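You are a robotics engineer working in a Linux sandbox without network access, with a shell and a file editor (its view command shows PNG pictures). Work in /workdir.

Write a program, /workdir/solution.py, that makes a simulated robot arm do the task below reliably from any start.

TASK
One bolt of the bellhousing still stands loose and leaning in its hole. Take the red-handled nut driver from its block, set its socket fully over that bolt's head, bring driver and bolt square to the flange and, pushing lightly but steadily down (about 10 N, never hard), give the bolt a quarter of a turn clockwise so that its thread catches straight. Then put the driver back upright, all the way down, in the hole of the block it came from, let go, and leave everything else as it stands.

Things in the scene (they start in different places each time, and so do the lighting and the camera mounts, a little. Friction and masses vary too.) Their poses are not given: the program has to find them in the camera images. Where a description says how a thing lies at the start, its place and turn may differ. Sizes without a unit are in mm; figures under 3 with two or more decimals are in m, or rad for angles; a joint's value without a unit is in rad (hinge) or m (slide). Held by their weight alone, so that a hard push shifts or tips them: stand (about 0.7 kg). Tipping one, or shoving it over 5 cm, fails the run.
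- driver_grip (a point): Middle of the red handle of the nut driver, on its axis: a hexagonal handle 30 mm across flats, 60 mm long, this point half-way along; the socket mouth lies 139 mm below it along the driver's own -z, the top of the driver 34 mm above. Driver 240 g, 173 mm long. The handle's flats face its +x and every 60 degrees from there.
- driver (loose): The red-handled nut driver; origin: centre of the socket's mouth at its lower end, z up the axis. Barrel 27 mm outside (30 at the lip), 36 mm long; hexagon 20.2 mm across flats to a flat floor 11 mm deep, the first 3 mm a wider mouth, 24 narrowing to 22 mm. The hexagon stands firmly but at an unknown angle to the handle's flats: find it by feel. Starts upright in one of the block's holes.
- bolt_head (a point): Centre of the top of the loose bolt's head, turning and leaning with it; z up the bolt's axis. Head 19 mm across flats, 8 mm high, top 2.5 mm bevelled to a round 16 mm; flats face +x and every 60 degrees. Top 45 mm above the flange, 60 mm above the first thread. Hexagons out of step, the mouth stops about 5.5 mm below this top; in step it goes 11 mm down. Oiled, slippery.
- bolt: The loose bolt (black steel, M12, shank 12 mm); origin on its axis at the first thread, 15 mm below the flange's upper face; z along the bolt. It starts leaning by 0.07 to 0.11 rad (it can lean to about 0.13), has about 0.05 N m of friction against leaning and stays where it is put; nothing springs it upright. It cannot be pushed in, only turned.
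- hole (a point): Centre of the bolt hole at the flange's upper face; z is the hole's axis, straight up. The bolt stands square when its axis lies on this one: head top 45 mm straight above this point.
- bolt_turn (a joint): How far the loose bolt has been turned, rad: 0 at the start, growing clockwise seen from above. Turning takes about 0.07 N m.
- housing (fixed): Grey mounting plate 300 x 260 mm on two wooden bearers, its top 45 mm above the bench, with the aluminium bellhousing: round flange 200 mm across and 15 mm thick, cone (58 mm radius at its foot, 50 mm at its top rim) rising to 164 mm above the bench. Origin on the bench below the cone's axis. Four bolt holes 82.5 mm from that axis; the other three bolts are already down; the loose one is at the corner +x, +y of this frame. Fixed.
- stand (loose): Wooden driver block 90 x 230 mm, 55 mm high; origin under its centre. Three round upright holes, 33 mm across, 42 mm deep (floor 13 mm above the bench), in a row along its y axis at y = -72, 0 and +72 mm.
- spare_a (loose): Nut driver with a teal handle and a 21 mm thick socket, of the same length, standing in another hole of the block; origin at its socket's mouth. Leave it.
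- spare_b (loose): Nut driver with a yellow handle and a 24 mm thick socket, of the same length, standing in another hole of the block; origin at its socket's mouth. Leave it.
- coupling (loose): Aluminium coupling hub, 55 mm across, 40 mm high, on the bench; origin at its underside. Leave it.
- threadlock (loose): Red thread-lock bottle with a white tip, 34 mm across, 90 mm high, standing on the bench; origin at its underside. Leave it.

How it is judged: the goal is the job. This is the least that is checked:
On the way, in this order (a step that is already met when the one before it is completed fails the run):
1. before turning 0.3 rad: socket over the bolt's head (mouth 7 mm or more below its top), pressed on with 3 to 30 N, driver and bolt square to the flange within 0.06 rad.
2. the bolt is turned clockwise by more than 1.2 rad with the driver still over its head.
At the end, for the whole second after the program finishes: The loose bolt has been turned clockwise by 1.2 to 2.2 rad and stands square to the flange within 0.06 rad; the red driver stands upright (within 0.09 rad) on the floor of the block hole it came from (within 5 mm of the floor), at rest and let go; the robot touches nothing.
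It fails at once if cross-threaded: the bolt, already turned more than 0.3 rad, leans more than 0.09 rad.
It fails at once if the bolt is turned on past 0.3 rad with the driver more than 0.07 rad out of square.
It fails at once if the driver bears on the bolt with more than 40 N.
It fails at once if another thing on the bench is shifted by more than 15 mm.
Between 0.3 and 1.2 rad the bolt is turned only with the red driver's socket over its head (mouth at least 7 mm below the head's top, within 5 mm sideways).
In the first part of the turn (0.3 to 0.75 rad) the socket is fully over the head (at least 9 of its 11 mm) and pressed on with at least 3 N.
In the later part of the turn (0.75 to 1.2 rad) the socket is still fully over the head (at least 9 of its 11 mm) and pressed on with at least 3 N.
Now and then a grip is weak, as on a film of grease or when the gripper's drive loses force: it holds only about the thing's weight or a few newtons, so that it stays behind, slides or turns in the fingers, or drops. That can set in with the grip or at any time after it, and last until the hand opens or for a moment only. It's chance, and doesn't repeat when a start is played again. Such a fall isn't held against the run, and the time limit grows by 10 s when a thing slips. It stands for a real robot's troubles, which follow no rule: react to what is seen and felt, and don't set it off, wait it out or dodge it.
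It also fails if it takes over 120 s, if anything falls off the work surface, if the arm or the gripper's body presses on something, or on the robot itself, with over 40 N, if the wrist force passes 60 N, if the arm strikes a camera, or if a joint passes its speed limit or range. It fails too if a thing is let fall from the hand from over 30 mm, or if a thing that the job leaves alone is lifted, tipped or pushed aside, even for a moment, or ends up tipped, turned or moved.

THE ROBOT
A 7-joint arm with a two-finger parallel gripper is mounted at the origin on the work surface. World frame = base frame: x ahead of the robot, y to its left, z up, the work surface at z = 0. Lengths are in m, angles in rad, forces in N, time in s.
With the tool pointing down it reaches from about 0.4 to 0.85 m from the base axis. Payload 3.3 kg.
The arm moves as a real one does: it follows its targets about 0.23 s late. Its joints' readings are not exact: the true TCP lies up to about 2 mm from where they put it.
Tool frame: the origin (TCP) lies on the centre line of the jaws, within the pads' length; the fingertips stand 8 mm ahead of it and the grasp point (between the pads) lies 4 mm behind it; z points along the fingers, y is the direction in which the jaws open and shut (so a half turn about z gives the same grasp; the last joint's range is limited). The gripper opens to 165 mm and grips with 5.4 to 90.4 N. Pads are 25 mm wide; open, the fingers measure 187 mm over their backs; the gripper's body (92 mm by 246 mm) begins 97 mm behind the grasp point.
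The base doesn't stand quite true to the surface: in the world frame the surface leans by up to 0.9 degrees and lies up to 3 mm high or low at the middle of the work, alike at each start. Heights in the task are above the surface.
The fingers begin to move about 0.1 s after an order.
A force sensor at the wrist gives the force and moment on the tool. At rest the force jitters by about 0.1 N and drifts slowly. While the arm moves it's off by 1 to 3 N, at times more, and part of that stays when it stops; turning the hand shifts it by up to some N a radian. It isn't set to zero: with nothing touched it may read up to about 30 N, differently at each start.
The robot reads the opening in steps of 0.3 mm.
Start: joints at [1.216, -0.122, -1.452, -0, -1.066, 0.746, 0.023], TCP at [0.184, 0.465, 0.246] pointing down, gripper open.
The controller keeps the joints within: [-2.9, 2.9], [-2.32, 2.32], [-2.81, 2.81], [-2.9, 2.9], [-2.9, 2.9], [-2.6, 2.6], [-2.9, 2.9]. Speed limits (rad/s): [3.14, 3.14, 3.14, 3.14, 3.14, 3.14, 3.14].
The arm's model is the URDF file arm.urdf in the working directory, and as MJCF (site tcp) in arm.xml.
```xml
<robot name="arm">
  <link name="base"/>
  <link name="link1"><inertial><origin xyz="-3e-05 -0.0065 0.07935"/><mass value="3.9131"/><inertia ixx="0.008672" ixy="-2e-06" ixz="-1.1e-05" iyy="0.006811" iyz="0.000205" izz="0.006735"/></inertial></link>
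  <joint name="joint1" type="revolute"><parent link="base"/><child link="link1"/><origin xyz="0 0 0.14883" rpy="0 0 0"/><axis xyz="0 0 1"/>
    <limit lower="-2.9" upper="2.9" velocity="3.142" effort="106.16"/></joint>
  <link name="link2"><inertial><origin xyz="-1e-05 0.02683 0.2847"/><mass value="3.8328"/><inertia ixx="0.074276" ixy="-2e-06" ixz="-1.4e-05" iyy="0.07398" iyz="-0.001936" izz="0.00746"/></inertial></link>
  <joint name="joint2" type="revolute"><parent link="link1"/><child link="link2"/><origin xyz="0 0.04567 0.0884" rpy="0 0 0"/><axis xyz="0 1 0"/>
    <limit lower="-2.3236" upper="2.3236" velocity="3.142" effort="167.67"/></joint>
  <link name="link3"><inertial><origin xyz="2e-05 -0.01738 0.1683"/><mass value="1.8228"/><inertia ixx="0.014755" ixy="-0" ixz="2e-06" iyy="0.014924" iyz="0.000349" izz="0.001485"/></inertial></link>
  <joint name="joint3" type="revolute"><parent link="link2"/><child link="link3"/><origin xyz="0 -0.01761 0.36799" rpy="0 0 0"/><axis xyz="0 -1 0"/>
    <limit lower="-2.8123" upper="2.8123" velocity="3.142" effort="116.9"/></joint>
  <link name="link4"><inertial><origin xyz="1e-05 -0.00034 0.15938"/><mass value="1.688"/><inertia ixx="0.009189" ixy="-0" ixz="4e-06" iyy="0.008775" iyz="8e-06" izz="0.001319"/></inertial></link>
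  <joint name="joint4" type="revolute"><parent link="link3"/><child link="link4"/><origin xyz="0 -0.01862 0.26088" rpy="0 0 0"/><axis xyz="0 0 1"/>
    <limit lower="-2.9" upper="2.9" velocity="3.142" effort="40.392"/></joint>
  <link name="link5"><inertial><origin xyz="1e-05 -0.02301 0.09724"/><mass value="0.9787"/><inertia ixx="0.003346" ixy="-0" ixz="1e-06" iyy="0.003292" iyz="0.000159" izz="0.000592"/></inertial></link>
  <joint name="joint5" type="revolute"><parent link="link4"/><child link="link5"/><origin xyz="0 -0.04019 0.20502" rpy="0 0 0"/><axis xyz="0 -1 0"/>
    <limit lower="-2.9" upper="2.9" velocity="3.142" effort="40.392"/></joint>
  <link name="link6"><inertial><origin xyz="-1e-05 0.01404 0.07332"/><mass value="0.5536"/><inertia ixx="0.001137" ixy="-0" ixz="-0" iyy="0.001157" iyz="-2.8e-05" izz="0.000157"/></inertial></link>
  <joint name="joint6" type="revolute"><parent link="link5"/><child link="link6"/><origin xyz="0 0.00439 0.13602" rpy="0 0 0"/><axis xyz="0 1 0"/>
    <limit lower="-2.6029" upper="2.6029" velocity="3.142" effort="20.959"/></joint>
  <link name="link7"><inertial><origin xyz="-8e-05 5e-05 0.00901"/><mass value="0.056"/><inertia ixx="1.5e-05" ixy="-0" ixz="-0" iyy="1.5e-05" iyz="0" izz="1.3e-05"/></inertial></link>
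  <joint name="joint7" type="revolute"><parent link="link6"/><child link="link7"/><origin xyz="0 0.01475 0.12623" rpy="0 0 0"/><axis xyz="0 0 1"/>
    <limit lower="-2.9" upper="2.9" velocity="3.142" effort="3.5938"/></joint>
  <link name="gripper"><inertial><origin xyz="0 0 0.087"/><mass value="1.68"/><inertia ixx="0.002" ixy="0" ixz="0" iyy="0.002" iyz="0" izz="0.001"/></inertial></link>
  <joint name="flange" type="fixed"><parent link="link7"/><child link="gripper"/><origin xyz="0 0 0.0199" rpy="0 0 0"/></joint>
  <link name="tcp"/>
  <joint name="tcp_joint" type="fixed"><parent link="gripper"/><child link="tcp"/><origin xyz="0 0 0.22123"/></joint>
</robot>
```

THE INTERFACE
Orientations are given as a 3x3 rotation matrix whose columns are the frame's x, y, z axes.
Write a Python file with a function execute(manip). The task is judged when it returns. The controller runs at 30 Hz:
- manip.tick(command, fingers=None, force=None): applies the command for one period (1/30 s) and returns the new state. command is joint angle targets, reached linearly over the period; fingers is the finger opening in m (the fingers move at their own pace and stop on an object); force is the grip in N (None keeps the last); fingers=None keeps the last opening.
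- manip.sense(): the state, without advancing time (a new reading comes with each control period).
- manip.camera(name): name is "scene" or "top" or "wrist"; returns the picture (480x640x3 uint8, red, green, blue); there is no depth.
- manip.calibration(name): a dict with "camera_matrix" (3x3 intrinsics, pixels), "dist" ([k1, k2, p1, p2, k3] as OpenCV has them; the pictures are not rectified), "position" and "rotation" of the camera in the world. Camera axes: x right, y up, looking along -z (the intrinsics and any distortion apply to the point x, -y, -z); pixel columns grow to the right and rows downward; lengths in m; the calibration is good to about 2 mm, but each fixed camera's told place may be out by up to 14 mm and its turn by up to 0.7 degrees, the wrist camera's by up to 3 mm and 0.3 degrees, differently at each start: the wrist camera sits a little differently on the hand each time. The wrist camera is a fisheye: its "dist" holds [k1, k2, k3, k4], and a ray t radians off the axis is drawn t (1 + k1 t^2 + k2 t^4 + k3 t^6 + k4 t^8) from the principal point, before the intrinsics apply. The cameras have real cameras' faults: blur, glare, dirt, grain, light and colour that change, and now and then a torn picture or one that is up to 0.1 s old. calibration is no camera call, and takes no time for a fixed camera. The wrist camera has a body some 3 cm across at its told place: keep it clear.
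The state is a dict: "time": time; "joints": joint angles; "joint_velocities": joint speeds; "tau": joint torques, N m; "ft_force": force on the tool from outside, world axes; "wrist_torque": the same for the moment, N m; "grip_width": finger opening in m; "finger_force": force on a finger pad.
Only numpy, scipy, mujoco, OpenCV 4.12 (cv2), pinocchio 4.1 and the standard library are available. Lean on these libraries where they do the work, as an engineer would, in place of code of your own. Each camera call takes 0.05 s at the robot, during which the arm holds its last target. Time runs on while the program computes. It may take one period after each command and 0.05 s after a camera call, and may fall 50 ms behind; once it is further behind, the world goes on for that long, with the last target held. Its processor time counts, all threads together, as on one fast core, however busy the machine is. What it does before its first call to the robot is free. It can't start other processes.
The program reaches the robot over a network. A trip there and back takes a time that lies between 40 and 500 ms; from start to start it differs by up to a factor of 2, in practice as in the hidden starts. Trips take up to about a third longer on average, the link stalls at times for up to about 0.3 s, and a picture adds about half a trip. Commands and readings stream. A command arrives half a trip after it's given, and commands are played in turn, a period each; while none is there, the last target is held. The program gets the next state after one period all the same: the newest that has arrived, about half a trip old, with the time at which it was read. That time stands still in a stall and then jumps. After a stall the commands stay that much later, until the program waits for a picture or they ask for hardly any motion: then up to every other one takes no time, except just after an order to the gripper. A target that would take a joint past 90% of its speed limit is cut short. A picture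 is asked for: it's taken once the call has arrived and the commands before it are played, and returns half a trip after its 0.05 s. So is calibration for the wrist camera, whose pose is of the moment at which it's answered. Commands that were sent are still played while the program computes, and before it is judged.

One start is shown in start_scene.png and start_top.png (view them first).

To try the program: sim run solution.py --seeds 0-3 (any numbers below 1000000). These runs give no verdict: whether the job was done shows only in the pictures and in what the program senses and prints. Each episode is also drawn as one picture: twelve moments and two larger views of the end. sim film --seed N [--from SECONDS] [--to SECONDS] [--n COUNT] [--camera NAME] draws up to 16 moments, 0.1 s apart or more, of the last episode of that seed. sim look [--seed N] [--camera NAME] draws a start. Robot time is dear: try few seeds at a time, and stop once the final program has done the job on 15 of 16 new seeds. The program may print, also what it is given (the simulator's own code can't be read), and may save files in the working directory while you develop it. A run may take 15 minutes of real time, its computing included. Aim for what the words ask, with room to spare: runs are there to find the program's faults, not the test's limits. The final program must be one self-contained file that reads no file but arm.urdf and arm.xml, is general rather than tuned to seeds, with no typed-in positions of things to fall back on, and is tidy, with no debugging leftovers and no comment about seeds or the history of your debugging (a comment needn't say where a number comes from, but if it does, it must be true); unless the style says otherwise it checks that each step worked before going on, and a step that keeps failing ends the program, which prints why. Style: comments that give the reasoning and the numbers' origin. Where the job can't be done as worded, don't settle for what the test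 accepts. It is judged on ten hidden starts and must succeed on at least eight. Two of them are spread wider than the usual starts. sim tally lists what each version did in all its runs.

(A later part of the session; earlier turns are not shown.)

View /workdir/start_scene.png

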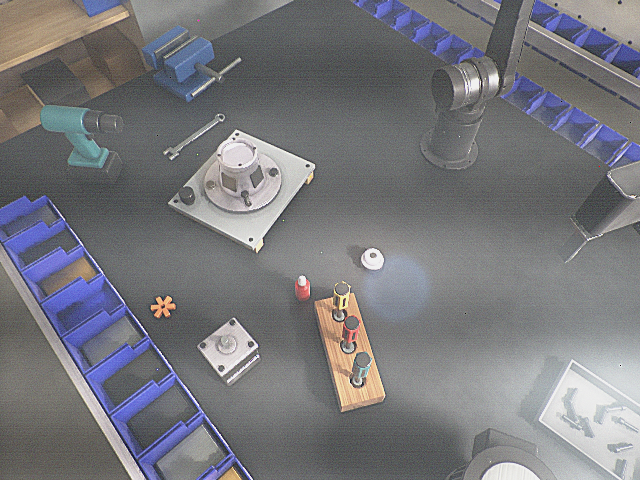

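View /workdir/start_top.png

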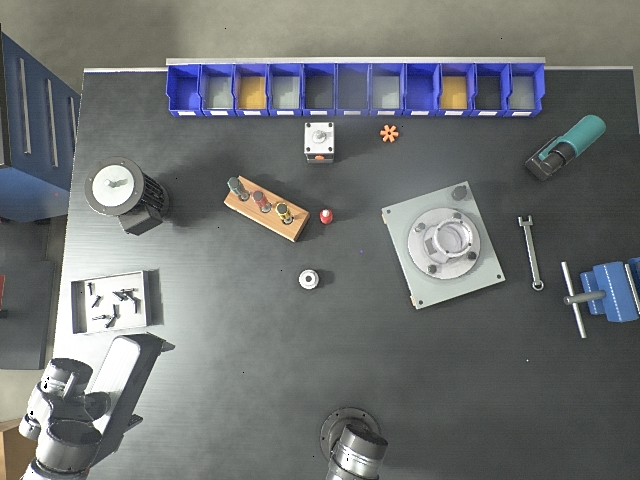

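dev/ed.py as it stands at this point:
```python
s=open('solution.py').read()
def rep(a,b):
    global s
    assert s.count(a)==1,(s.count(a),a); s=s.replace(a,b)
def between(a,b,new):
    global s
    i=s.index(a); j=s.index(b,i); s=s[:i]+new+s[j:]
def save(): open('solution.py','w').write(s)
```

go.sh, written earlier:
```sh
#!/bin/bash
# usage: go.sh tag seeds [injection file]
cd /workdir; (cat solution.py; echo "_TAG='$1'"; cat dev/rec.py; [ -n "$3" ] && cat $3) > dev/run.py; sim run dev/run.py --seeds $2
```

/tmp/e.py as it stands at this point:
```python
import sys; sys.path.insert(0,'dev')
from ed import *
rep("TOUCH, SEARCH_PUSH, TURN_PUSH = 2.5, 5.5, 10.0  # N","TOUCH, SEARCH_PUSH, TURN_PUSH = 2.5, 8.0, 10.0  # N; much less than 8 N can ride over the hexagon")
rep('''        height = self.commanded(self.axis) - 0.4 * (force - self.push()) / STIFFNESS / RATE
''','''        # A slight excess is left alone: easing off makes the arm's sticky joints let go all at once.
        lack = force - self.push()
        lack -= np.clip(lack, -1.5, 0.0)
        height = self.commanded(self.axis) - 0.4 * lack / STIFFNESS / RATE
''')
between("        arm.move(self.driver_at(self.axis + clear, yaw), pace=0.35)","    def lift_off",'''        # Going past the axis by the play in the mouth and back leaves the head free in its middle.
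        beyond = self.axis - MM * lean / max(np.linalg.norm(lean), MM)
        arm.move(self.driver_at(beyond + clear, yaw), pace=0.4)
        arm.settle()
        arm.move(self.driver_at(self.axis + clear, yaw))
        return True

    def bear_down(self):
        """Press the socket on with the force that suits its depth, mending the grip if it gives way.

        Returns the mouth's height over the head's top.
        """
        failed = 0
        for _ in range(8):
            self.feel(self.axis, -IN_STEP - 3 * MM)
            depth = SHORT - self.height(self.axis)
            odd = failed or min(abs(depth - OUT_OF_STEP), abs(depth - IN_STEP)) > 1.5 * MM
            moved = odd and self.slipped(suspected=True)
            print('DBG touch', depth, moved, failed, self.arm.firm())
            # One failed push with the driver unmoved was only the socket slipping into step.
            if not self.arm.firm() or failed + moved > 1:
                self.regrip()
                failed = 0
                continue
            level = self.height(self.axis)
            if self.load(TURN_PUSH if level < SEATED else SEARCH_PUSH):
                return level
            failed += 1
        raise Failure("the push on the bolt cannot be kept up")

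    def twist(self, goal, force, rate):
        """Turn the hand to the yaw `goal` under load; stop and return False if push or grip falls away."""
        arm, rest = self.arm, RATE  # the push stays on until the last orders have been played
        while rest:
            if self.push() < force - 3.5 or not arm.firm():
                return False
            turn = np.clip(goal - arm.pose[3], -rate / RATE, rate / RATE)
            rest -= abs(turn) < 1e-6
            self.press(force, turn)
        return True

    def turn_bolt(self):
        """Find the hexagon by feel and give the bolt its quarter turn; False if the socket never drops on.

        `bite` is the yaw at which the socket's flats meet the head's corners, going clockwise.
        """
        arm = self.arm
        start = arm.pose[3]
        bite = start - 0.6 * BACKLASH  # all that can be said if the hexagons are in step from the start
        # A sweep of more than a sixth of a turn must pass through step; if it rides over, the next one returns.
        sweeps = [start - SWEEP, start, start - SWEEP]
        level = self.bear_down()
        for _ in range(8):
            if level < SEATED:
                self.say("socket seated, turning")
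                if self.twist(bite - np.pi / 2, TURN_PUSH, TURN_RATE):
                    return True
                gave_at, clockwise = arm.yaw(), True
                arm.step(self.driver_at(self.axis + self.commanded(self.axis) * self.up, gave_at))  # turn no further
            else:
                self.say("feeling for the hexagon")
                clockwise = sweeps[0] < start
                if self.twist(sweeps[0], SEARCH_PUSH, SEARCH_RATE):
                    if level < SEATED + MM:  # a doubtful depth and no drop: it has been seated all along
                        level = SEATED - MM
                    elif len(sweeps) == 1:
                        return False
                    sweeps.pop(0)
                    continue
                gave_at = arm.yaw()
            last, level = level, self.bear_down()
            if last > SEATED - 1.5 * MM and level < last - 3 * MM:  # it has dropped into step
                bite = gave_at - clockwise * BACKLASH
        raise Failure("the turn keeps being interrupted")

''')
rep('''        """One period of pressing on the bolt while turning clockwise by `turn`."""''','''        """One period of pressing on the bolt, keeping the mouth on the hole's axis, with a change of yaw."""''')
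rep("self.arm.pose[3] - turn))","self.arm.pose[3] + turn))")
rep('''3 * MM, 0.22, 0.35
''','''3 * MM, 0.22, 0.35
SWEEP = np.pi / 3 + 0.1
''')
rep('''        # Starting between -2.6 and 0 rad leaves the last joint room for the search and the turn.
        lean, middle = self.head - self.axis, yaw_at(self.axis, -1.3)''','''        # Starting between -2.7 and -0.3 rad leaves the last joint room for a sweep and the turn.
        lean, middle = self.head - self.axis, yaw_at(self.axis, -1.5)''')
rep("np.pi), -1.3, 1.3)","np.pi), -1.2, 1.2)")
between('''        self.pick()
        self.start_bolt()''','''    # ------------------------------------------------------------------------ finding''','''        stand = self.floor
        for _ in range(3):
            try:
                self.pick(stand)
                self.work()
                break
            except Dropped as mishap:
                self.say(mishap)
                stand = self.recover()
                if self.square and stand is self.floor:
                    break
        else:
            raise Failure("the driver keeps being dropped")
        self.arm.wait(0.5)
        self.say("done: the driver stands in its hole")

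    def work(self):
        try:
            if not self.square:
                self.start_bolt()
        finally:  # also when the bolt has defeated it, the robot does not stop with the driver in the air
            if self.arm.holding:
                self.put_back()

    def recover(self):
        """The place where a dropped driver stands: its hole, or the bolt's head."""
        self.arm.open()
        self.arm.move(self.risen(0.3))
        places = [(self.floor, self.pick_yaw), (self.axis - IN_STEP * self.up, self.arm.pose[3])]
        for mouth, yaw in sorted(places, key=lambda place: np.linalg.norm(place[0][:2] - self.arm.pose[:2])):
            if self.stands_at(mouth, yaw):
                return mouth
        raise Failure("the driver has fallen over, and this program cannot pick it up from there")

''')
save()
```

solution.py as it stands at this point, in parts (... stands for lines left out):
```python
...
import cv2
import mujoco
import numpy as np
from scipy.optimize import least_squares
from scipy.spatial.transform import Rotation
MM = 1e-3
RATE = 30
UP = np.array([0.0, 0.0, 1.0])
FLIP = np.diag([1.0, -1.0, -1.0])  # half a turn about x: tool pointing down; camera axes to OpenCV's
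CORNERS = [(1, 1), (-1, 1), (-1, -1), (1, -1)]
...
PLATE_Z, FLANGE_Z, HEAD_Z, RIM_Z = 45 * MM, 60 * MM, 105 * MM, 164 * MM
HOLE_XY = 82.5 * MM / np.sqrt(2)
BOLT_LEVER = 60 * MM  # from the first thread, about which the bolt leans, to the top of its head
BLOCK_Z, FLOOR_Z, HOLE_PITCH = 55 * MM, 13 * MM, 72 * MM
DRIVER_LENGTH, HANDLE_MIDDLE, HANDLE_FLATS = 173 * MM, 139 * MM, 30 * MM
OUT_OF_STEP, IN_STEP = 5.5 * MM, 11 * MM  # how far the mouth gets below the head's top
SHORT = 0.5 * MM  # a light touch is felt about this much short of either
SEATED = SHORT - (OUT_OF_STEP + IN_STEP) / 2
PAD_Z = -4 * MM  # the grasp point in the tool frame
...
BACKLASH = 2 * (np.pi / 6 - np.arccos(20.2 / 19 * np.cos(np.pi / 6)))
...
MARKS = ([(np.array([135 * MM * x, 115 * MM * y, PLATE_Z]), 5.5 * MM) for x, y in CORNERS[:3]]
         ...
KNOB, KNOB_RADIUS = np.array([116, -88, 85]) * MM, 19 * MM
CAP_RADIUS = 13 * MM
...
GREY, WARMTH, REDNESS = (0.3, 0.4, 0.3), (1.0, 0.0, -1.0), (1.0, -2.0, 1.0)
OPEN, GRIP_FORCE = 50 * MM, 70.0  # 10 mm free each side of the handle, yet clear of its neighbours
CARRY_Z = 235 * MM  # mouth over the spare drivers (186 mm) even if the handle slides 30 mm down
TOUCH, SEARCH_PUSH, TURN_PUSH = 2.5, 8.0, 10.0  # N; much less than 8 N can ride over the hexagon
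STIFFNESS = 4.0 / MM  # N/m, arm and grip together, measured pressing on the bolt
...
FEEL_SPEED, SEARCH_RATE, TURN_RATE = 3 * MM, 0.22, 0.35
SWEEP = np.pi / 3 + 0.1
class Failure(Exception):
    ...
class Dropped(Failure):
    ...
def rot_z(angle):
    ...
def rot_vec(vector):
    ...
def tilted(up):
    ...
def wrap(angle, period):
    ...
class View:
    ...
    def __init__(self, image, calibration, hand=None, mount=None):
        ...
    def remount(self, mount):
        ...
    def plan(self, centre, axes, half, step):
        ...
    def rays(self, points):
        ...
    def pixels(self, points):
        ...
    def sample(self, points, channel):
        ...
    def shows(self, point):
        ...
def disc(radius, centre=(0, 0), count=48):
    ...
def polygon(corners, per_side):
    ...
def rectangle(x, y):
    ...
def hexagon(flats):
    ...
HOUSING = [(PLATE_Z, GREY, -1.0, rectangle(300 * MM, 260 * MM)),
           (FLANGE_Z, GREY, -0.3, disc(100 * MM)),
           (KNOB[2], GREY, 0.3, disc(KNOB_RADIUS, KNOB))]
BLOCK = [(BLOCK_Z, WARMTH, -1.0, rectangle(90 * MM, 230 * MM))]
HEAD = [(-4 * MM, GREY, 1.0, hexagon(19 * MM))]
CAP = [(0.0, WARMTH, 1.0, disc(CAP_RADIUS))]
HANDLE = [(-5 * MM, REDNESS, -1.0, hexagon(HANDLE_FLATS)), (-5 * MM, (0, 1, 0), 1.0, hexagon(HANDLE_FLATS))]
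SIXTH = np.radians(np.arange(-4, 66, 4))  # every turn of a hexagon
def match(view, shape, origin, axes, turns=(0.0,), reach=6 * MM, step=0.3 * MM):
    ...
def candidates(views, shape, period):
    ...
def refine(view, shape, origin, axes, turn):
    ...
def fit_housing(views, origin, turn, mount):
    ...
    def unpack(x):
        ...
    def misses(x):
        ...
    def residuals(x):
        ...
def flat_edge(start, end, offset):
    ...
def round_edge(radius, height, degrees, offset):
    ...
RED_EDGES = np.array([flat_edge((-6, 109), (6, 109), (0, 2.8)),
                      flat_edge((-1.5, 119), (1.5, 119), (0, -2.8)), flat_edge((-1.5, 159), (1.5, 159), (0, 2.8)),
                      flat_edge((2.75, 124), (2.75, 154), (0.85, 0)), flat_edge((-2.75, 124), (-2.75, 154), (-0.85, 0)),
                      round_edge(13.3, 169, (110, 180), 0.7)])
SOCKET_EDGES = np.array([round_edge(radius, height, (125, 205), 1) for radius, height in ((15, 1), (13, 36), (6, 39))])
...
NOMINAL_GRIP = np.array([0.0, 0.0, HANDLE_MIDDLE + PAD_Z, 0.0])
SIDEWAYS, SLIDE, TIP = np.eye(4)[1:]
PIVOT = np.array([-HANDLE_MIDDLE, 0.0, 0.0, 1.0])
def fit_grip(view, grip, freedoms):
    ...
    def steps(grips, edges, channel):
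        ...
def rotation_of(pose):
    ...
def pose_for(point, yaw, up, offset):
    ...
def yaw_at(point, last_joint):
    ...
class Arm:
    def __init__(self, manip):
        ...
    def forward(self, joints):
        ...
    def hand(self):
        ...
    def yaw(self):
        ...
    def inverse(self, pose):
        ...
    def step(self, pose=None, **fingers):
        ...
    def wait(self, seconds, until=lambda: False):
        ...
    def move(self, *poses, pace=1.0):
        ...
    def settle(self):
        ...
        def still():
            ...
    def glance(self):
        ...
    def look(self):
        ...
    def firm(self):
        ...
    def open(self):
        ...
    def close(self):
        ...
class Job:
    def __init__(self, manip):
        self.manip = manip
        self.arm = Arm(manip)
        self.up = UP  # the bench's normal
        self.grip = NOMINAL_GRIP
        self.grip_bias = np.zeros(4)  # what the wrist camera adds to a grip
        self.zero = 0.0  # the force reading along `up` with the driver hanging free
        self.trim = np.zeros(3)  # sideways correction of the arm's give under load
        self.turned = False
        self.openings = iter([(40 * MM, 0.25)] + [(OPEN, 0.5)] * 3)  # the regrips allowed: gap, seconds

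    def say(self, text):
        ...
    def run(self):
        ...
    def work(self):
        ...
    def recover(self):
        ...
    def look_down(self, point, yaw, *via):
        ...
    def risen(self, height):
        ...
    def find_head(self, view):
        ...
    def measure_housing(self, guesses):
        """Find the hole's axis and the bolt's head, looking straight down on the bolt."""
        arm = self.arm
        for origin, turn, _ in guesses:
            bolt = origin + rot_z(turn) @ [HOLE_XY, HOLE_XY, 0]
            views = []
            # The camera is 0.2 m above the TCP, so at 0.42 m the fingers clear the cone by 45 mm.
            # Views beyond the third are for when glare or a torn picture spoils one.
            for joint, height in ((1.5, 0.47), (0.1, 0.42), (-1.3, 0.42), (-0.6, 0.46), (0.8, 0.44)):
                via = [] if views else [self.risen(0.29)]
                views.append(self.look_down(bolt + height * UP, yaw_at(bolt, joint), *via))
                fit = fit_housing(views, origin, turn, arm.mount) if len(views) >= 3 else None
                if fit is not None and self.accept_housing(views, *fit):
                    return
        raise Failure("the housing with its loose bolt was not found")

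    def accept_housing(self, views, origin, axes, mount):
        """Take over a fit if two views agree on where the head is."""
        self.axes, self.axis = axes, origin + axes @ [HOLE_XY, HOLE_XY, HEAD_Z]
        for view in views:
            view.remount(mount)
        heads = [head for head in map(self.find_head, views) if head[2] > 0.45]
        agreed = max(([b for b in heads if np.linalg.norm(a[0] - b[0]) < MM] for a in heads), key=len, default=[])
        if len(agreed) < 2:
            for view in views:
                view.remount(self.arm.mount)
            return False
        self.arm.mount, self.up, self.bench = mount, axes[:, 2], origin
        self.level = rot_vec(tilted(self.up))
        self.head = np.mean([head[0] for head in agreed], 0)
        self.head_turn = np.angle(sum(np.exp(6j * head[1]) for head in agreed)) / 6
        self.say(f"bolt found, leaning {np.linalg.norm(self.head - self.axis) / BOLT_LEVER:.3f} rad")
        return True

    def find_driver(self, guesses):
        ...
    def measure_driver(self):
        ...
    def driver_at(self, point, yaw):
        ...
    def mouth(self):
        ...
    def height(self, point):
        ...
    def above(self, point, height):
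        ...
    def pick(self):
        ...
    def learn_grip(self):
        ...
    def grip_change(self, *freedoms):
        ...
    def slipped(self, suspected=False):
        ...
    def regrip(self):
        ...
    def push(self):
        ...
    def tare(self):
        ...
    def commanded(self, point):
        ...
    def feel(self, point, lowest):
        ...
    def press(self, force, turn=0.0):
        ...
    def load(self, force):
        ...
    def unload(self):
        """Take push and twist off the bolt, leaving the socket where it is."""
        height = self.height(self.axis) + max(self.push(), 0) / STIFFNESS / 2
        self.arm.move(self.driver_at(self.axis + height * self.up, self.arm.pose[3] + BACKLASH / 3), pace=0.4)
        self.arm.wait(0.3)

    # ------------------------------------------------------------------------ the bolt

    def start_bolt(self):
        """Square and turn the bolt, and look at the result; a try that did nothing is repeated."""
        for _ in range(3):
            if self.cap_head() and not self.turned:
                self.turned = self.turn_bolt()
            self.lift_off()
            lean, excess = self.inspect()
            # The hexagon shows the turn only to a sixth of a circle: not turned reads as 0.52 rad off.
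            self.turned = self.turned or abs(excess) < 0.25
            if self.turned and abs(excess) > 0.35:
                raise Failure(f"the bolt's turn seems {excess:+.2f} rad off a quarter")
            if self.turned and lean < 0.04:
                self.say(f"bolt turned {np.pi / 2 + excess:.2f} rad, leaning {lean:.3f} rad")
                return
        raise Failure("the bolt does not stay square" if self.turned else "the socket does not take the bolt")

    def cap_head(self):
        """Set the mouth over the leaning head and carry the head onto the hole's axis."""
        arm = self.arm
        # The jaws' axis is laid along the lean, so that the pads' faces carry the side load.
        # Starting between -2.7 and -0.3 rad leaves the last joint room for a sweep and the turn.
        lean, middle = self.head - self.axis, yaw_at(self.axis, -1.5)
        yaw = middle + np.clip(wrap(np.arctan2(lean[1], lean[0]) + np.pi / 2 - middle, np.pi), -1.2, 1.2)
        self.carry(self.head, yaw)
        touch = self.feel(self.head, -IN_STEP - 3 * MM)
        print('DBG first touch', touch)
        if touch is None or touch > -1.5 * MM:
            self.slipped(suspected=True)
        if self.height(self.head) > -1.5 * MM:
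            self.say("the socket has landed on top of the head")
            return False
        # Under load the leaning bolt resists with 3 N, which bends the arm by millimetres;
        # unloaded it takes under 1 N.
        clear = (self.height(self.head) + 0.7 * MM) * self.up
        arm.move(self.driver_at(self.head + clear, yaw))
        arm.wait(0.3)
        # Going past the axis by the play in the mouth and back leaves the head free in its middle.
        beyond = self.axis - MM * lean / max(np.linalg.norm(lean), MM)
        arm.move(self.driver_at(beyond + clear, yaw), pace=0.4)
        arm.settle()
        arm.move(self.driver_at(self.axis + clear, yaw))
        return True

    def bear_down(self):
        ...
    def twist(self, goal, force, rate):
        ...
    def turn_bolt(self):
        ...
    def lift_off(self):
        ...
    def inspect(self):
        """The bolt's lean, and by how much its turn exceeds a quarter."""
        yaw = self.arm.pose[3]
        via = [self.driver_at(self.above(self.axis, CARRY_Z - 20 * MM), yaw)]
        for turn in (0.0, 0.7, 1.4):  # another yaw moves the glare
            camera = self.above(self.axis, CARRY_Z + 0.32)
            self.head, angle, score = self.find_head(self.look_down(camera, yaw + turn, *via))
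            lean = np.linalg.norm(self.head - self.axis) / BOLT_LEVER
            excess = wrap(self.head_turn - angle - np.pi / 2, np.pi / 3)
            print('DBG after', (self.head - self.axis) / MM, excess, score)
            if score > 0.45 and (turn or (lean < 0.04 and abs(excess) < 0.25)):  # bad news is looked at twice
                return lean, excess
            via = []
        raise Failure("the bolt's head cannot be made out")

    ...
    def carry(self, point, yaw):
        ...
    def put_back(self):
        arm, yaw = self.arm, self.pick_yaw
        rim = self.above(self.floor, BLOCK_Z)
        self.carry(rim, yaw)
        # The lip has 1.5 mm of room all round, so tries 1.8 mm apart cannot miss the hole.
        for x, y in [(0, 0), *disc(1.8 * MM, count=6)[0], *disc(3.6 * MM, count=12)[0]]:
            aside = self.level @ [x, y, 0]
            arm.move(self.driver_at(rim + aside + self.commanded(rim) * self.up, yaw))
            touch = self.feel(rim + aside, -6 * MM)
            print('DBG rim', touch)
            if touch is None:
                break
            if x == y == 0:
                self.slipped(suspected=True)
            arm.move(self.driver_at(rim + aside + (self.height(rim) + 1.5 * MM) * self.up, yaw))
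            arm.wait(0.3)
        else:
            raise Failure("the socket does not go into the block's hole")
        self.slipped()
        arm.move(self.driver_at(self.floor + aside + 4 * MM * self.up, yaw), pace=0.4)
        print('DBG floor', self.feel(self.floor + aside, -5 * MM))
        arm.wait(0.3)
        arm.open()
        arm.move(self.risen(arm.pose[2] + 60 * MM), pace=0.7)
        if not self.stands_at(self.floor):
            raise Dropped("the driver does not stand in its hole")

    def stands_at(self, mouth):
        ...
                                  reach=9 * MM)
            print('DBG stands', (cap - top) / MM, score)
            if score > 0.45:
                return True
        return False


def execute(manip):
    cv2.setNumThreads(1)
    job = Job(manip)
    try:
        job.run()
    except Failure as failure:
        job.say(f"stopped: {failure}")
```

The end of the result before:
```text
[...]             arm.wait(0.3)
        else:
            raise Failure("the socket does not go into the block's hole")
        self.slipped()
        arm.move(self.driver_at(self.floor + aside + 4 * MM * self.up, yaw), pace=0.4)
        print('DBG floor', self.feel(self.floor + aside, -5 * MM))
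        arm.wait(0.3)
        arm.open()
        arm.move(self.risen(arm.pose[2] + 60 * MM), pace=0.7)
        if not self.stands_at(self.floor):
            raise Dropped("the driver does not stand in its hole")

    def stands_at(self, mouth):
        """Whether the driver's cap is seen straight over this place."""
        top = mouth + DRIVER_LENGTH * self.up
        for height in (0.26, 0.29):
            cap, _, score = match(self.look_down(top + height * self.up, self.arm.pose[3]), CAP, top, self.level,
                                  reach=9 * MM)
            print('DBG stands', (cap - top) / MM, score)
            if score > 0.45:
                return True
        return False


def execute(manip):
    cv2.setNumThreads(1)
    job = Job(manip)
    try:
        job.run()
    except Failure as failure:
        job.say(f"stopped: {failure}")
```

```bash
cd /workdir; cat > /tmp/e.py <<'E'
import sys; sys.path.insert(0,'dev')
from ed import *
between('''        stand = self.floor
''','''    # ------------------------------------------------------------------------ finding''','''        for _ in range(3):
            try:
                self.pick()
                self.work()
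                break
            except Dropped as mishap:
                self.say(mishap)
                self.recover()
                if self.square:
                    break
        else:
            raise Failure("the driver keeps being dropped")
        self.say("done: the driver stands in its hole")

    def work(self):
        try:
            self.start_bolt()
        finally:  # even if the bolt has defeated it, the robot does not stop with the driver in the air
            if self.arm.holding:
                self.put_back()

    def recover(self):
        """Make sure that a dropped driver has landed in its hole."""
        self.arm.open()
        self.arm.move(self.risen(0.3))
        if not self.driver_home():
            raise Failure("the driver has fallen outside its hole, where this program cannot pick it up")

''')
rep("        self.turned = False\n","        self.turned = self.square = False  # the bolt has had its turn; it has been seen to stand square after it\n")
rep('''        for origin, turn, _ in guesses:
            bolt''','''        for origin, turn in [(origin, turn + flip) for flip in (0, np.pi) for origin, turn, _ in guesses]:
            bolt''')
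rep('''        """Take over a fit if two views agree on where the head is."""''','''        """Take over a fit if two views agree on a leaning head; a seated bolt would show no lean."""''')
rep("if len(agreed) < 2:","if len(agreed) < 2 or np.linalg.norm(agreed[0][0] - self.axis) < 0.04 * BOLT_LEVER:")
between("    def start_bolt(self):","    def cap_head",'''    def start_bolt(self):
        """Square and turn the bolt and look at the result; what is still lacking is tried again."""
        for _ in range(3):
            capped = self.cap_head()
            if capped and not self.turned:
                self.turned = self.turn_bolt()
            self.lift_off()
            hand_x = self.arm.hand()[1][:, 0]
            lean, excess = self.inspect()
            # The hexagon shows the turn only to a sixth of a circle: not turned reads as 0.52 rad off.
            if self.turned and abs(excess) > 0.35:
                raise Failure(f"the bolt's turn seems {excess:+.2f} rad off a quarter")
            if self.turned and lean < SQUARE:
                self.square = True
                self.say(f"bolt turned {np.pi / 2 + excess:.2f} rad, leaning {lean:.3f} rad")
                return
            if self.arm.state["time"] > 80:  # another try and putting back take up to 40 s
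                break
            if capped:  # the head stays where the mouth really was, which shows the grip's error
                error = -PIVOT * ((self.head - self.axis) @ hand_x) / HANDLE_MIDDLE
                self.grip, self.grip_bias = self.grip + error, self.grip_bias - error
        raise Failure(f"the bolt still leans {lean:.3f} rad" if self.turned else "the socket does not take the bolt")

''')
rep("SWEEP = np.pi / 3 + 0.1\n","SWEEP = np.pi / 3 + 0.1\nSQUARE = 0.04  # rad of lean accepted in the end: the 0.06 asked for, less the camera's error\n")
rep("(lean < 0.04 and","(lean < SQUARE and")
rep('''        for turn in (0.0, 0.7, 1.4):  # another yaw moves the glare''','''        for turn in np.copysign([0.0, 0.7, 1.4], self.arm.target[6]):  # another yaw moves the glare''')
between("        if not self.stands_at(self.floor):","def execute",'''        if not self.driver_home():
            raise Failure("the driver is not seen standing in its hole")

    def driver_home(self):
        """Whether the driver's cap is seen straight over its hole; 9 mm aside would be 0.05 rad of tilt."""
        top = self.floor + DRIVER_LENGTH * self.up
        for height in (0.26, 0.29):
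            cap, _, score = match(self.look_down(top + height * self.up, self.pick_yaw), CAP, top, self.level, reach=9 * MM)
            print('DBG stands', (cap - top) / MM, score)
            if score > 0.45:
                return True
        return False


''')
save()
E
python3 /tmp/e.py
cat > dev/inj.py <<'E'

# ---- development only: imitate a greasy grip by easing the fingers and hiding that from the program
class _Weak:
    def __init__(s): s.on=False; s.w=.02997; s.n=0; s.at=None; s.dur=None; s.kick=0; s.hide=0
_W=_Weak(); _tick=_Rec.tick
def _wtick(s,q,fingers=None,force=None):
    W=_W; W.n+=1
    if W.at is not None and W.n>=W.at:
        W.at=None; print('INJECT',W.dur)
        if W.dur: W.kick=W.dur; W.hide=45
        else: W.on=True; W.t=0
    if fingers is not None and fingers>.033: W.on=False; W.hide=0
    if W.kick:
        W.kick-=1; fingers=.03005 if W.kick else 0.0
    if W.on: fingers=W.w
    st=_tick(s,q,fingers,force)
    if W.on:
        W.t+=1; W.hide=30
        if W.t>20 and st['finger_force']<20: W.w+=np.clip(st['finger_force']-_FF,-1,2)*2e-7
        if W.t%45==0: print('   weak',round(W.w*1000,4),round(st['finger_force'],2))
    if W.hide and st['grip_width']>.028: W.hide-=1; st=dict(st,finger_force=70.)
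    return st
def _wsense(s):
    st=s.m.sense()
    return dict(st,finger_force=70.) if _W.hide and st['grip_width']>.028 else st
_Rec.tick=_wtick; _Rec.sense=_wsense
def _hook(name,nth,delay,dur=None,cond=lambda *a:True):
    f=getattr(Job,name); c=[0]
    def g(self,*a,**k):
        if cond(*a):
            c[0]+=1
            if c[0]==nth: _W.at=_W.n+delay; _W.dur=dur
        return f(self,*a,**k)
    setattr(Job,name,g)
_FF=1.3
E
(cat dev/inj.py; echo "_hook('twist',1,60,cond=lambda g,f,r:f>9); _hook('carry',2,50,3)") > /tmp/i1.py
dev/go.sh i 12 /tmp/i1.py
```

```text
seed 12: ran (78.1 s, 1.67 s of it while the program computed)
  peaks (forces smoothed over 0.04 s; joint_speed as a share of its limit): {'wrist_N': 10.53, 'joint_speed': 0.71}
  printed:
      12.1 s  bolt found, leaning 0.103 rad
    DBG block 0.86889315 [-3.5105 52.8898 -1.6433]
    DBG cap [-0.257   0.6367 -0.0026] 0.75018996 0.5288227470882196 0.46633694
    DBG cap [ 0.2031  0.1034 -0.0012] 0.7404896 0.5438079248993103 0.44365227
    DBG grip [ 0.      0.      0.1351 -0.    ] [ 0.     -0.0002  0.      0.    ]
    DBG slip [ 0.0007  0.      0.0003 -0.0052]
      24.6 s  driver in hand
    DBG slip [ 0.0013  0.      0.0004 -0.0096]
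    DBG first touch -0.004330140442578221
    DBG touch 0.005245258152797911 False 0 True
      36.2 s  feeling for the hexagon
    DBG touch 0.010483865893609551 False 0 True
      42.7 s  socket seated, turning
    INJECT None
       weak 29.98 3.98
       weak 29.998 3.7
       weak 30.016 3.48
    DBG slip [ 0.0002  0.      0.0055 -0.0017]
    DBG slip [ 0.0004  0.      0.0051 -0.0026]
      51.5 s  the driver has slid 5 mm and pivoted -0.00 rad
       weak 30.013 0.12
      53.1 s  the grip gives way; gripping again on the bolt
       weak 30.0066 0.1
    DBG slip [ 0.      0.      0.     -0.0025]
    DBG slip [-0.0004  0.     -0.0001  0.0026]
    DBG after [ 0.2986  0.2457 -0.0022] 0.0132497086922293 0.7691743
      60.0 s  bolt turned 1.58 rad, leaning 0.006 rad
    INJECT 3
    DBG slip [-0.0004  0.      0.0004  0.0026]
    DBG rim None
    DBG slip [-0.0016  0.      0.0005  0.0114]
    DBG floor -8.014607887792705e-05
    DBG stands [ 0.7444  0.4681 -0.0048] 0.7382852
      76.6 s  done: the driver stands in its hole
    saved data/i_3778793.pkl
seed 12 drawn, picture: /workdir/pics/film_17_12.png
1 run
```

```bash
cd /workdir; sed -i 's/s.w=.02997/s.w=.03006/; s/if W.t>20 and.*$/pass/; s/fingers=.03005 if/fingers=.0302 if/' dev/inj.py
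(cat dev/inj.py; echo "_hook('twist',1,60,cond=lambda g,f,r:f>9); _hook('carry',2,50,4)") > /tmp/i1.py
(cat dev/inj.py; echo "_hook('learn_grip',1,1); _hook('carry',1,50,4); _hook('bear_down',1,1)") > /tmp/i2.py
dev/go.sh i 16 /tmp/i1.py; dev/go.sh i 17 /tmp/i2.py
```

```text
seed 16: ran (61.21 s, 1.54 s of it while the program computed)
  peaks (forces smoothed over 0.04 s; joint_speed as a share of its limit): {'wrist_N': 9.43, 'joint_speed': 0.71}
  printed:
      10.5 s  bolt found, leaning 0.070 rad
    DBG block 0.8955916 [ 2.5033 42.3187 -0.0582]
    DBG cap [-0.2656  1.3915 -0.0101] 0.82095355 0.2696495991876463 0.5841739
    DBG cap [-0.0014 -0.069   0.0005] 0.82515633 0.2561863076680221 0.6019039
    DBG grip [-0.0001  0.      0.1356  0.0003] [0.     0.0003 0.0006 0.    ]
    DBG slip [ 0.0007  0.      0.     -0.0052]
      21.7 s  driver in hand
    DBG slip [-0.0016  0.      0.      0.0114]
    DBG first touch -0.007883162319448918
    DBG slip [ 0.0004  0.      0.     -0.0026]
    DBG touch 0.00882440875356996 False 0 True
    DBG slip [ 0.0005  0.      0.     -0.0035]
    DBG touch 0.011638183567966079 False 1 True
      38.5 s  socket seated, turning
    INJECT None
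       weak 30.06 3.71
       weak 30.06 3.76
       weak 30.06 3.84
    DBG slip [ 0.0011  0.      0.0085 -0.0079]
    DBG slip [ 0.001   0.      0.0089 -0.007 ]
      47.1 s  the driver has slid 9 mm and pivoted -0.01 rad
       weak 30.06 0.05
      47.7 s  the grip gives way; gripping again on the bolt
       weak 30.06 0.1
    DBG slip [ 0.      0.      0.     -0.0034]
    DBG slip [ 0.0009  0.     -0.0006 -0.0061]
    DBG after [ 0.2214  0.445  -0.0043] -0.2192783652582705 0.74508905
      54.1 s  bolt turned 1.35 rad, leaning 0.008 rad
    INJECT 4
      56.3 s  the driver slid out of the fingers
    DBG stands [ 0.1051  0.4509 -0.0039] 0.6888212
      59.8 s  done: the driver stands in its hole
    saved data/i_3675490.pkl
seed 16 drawn, picture: /workdir/pics/film_18_16.png
1 run
seed 17: ran (96.26 s, 1.56 s of it while the program computed)
  peaks (forces smoothed over 0.04 s; joint_speed as a share of its limit): {'wrist_N': 12.77, 'joint_speed': 0.72}
  printed:
      11.7 s  bolt found, leaning 0.084 rad
    DBG block 0.8405212 [-3.1889  1.3229 56.743 ]
    DBG cap [-0.6673  2.3215 -0.0146] 0.7799801 0.21495054240672373 0.53811836
    DBG cap [-0.266   0.1529 -0.0004] 0.8128692 0.2060337305803866 0.5668
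    DBG grip [-0.0001  0.      0.1352  0.0003] [0.     0.0001 0.0002 0.    ]
    INJECT None
    DBG slip [ 0.0024  0.      0.0126 -0.0175]
    DBG slip [ 0.0016  0.      0.0139 -0.0114]
      24.9 s  the driver has slid 14 mm and pivoted -0.01 rad
       weak 30.06 0.0
       weak 30.06 0.15
      28.2 s  the grip does not hold; gripping again
    DBG cap [ 0.4221 -0.1901  0.0002] 0.77862334 0.217257853680452 0.5769817
    DBG cap [-0.2493  0.2389 -0.001 ] 0.81238174 0.20689147911159553 0.5678259
    DBG grip [-0.0001  0.      0.1352  0.0003] [0.     0.0001 0.0002 0.    ]
    DBG slip [ 0.0004  0.     -0.0001 -0.0026]
      37.2 s  driver in hand
    INJECT 4
    DBG slip [-0.0039  0.      0.0267  0.0283]
    DBG slip [-0.0011  0.      0.0269  0.0081]
      41.5 s  the driver has slid 27 mm and pivoted 0.01 rad
    DBG first touch -0.008638894341625894
    INJECT None
    DBG slip [ 0.0018  0.     -0.0001 -0.0131]
    DBG touch 0.008403181935588328 False 0 True
       weak 30.06 0.85
       weak 30.06 1.11
    DBG slip [ 0.0006  0.     -0.0032 -0.0044]
    DBG slip [ 0.0007  0.     -0.0036 -0.0052]
      54.4 s  the driver has slid -4 mm and pivoted -0.01 rad
    DBG touch 0.01136760804885958 True 1 True
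      54.4 s  the grip gives way; gripping again on the bolt
       weak 30.06 0.75
    DBG slip [0.     0.     0.     0.0052]
    DBG slip [ 0.0004  0.     -0.0001 -0.0026]
    DBG touch 0.0076136765726745066 False 0 True
      59.4 s  feeling for the hexagon
    DBG slip [ 0.0011  0.     -0.0006 -0.0081]
    DBG touch 0.012886263660836103 False 0 True
      65.6 s  socket seated, turning
    DBG slip [ 0.0005  0.      0.0001 -0.0035]
    DBG after [ 0.5576  0.0297 -0.0017] -0.11363511547118821 0.75572795
      77.0 s  bolt turned 1.46 rad, leaning 0.009 rad
    DBG slip [ 0.0004  0.     -0.0001 -0.0026]
    DBG rim None
    DBG slip [-0.0002  0.      0.0001  0.0018]
    DBG floor -0.0016175374394126983
    DBG stands [ 0.4921 -0.0366 -0.0011] 0.77104676
      94.8 s  done: the driver stands in its hole
    saved data/i_3958864.pkl
seed 17 drawn, picture: /workdir/pics/film_19_17.png
1 run
```

View /workdir/pics/film_18_16.png

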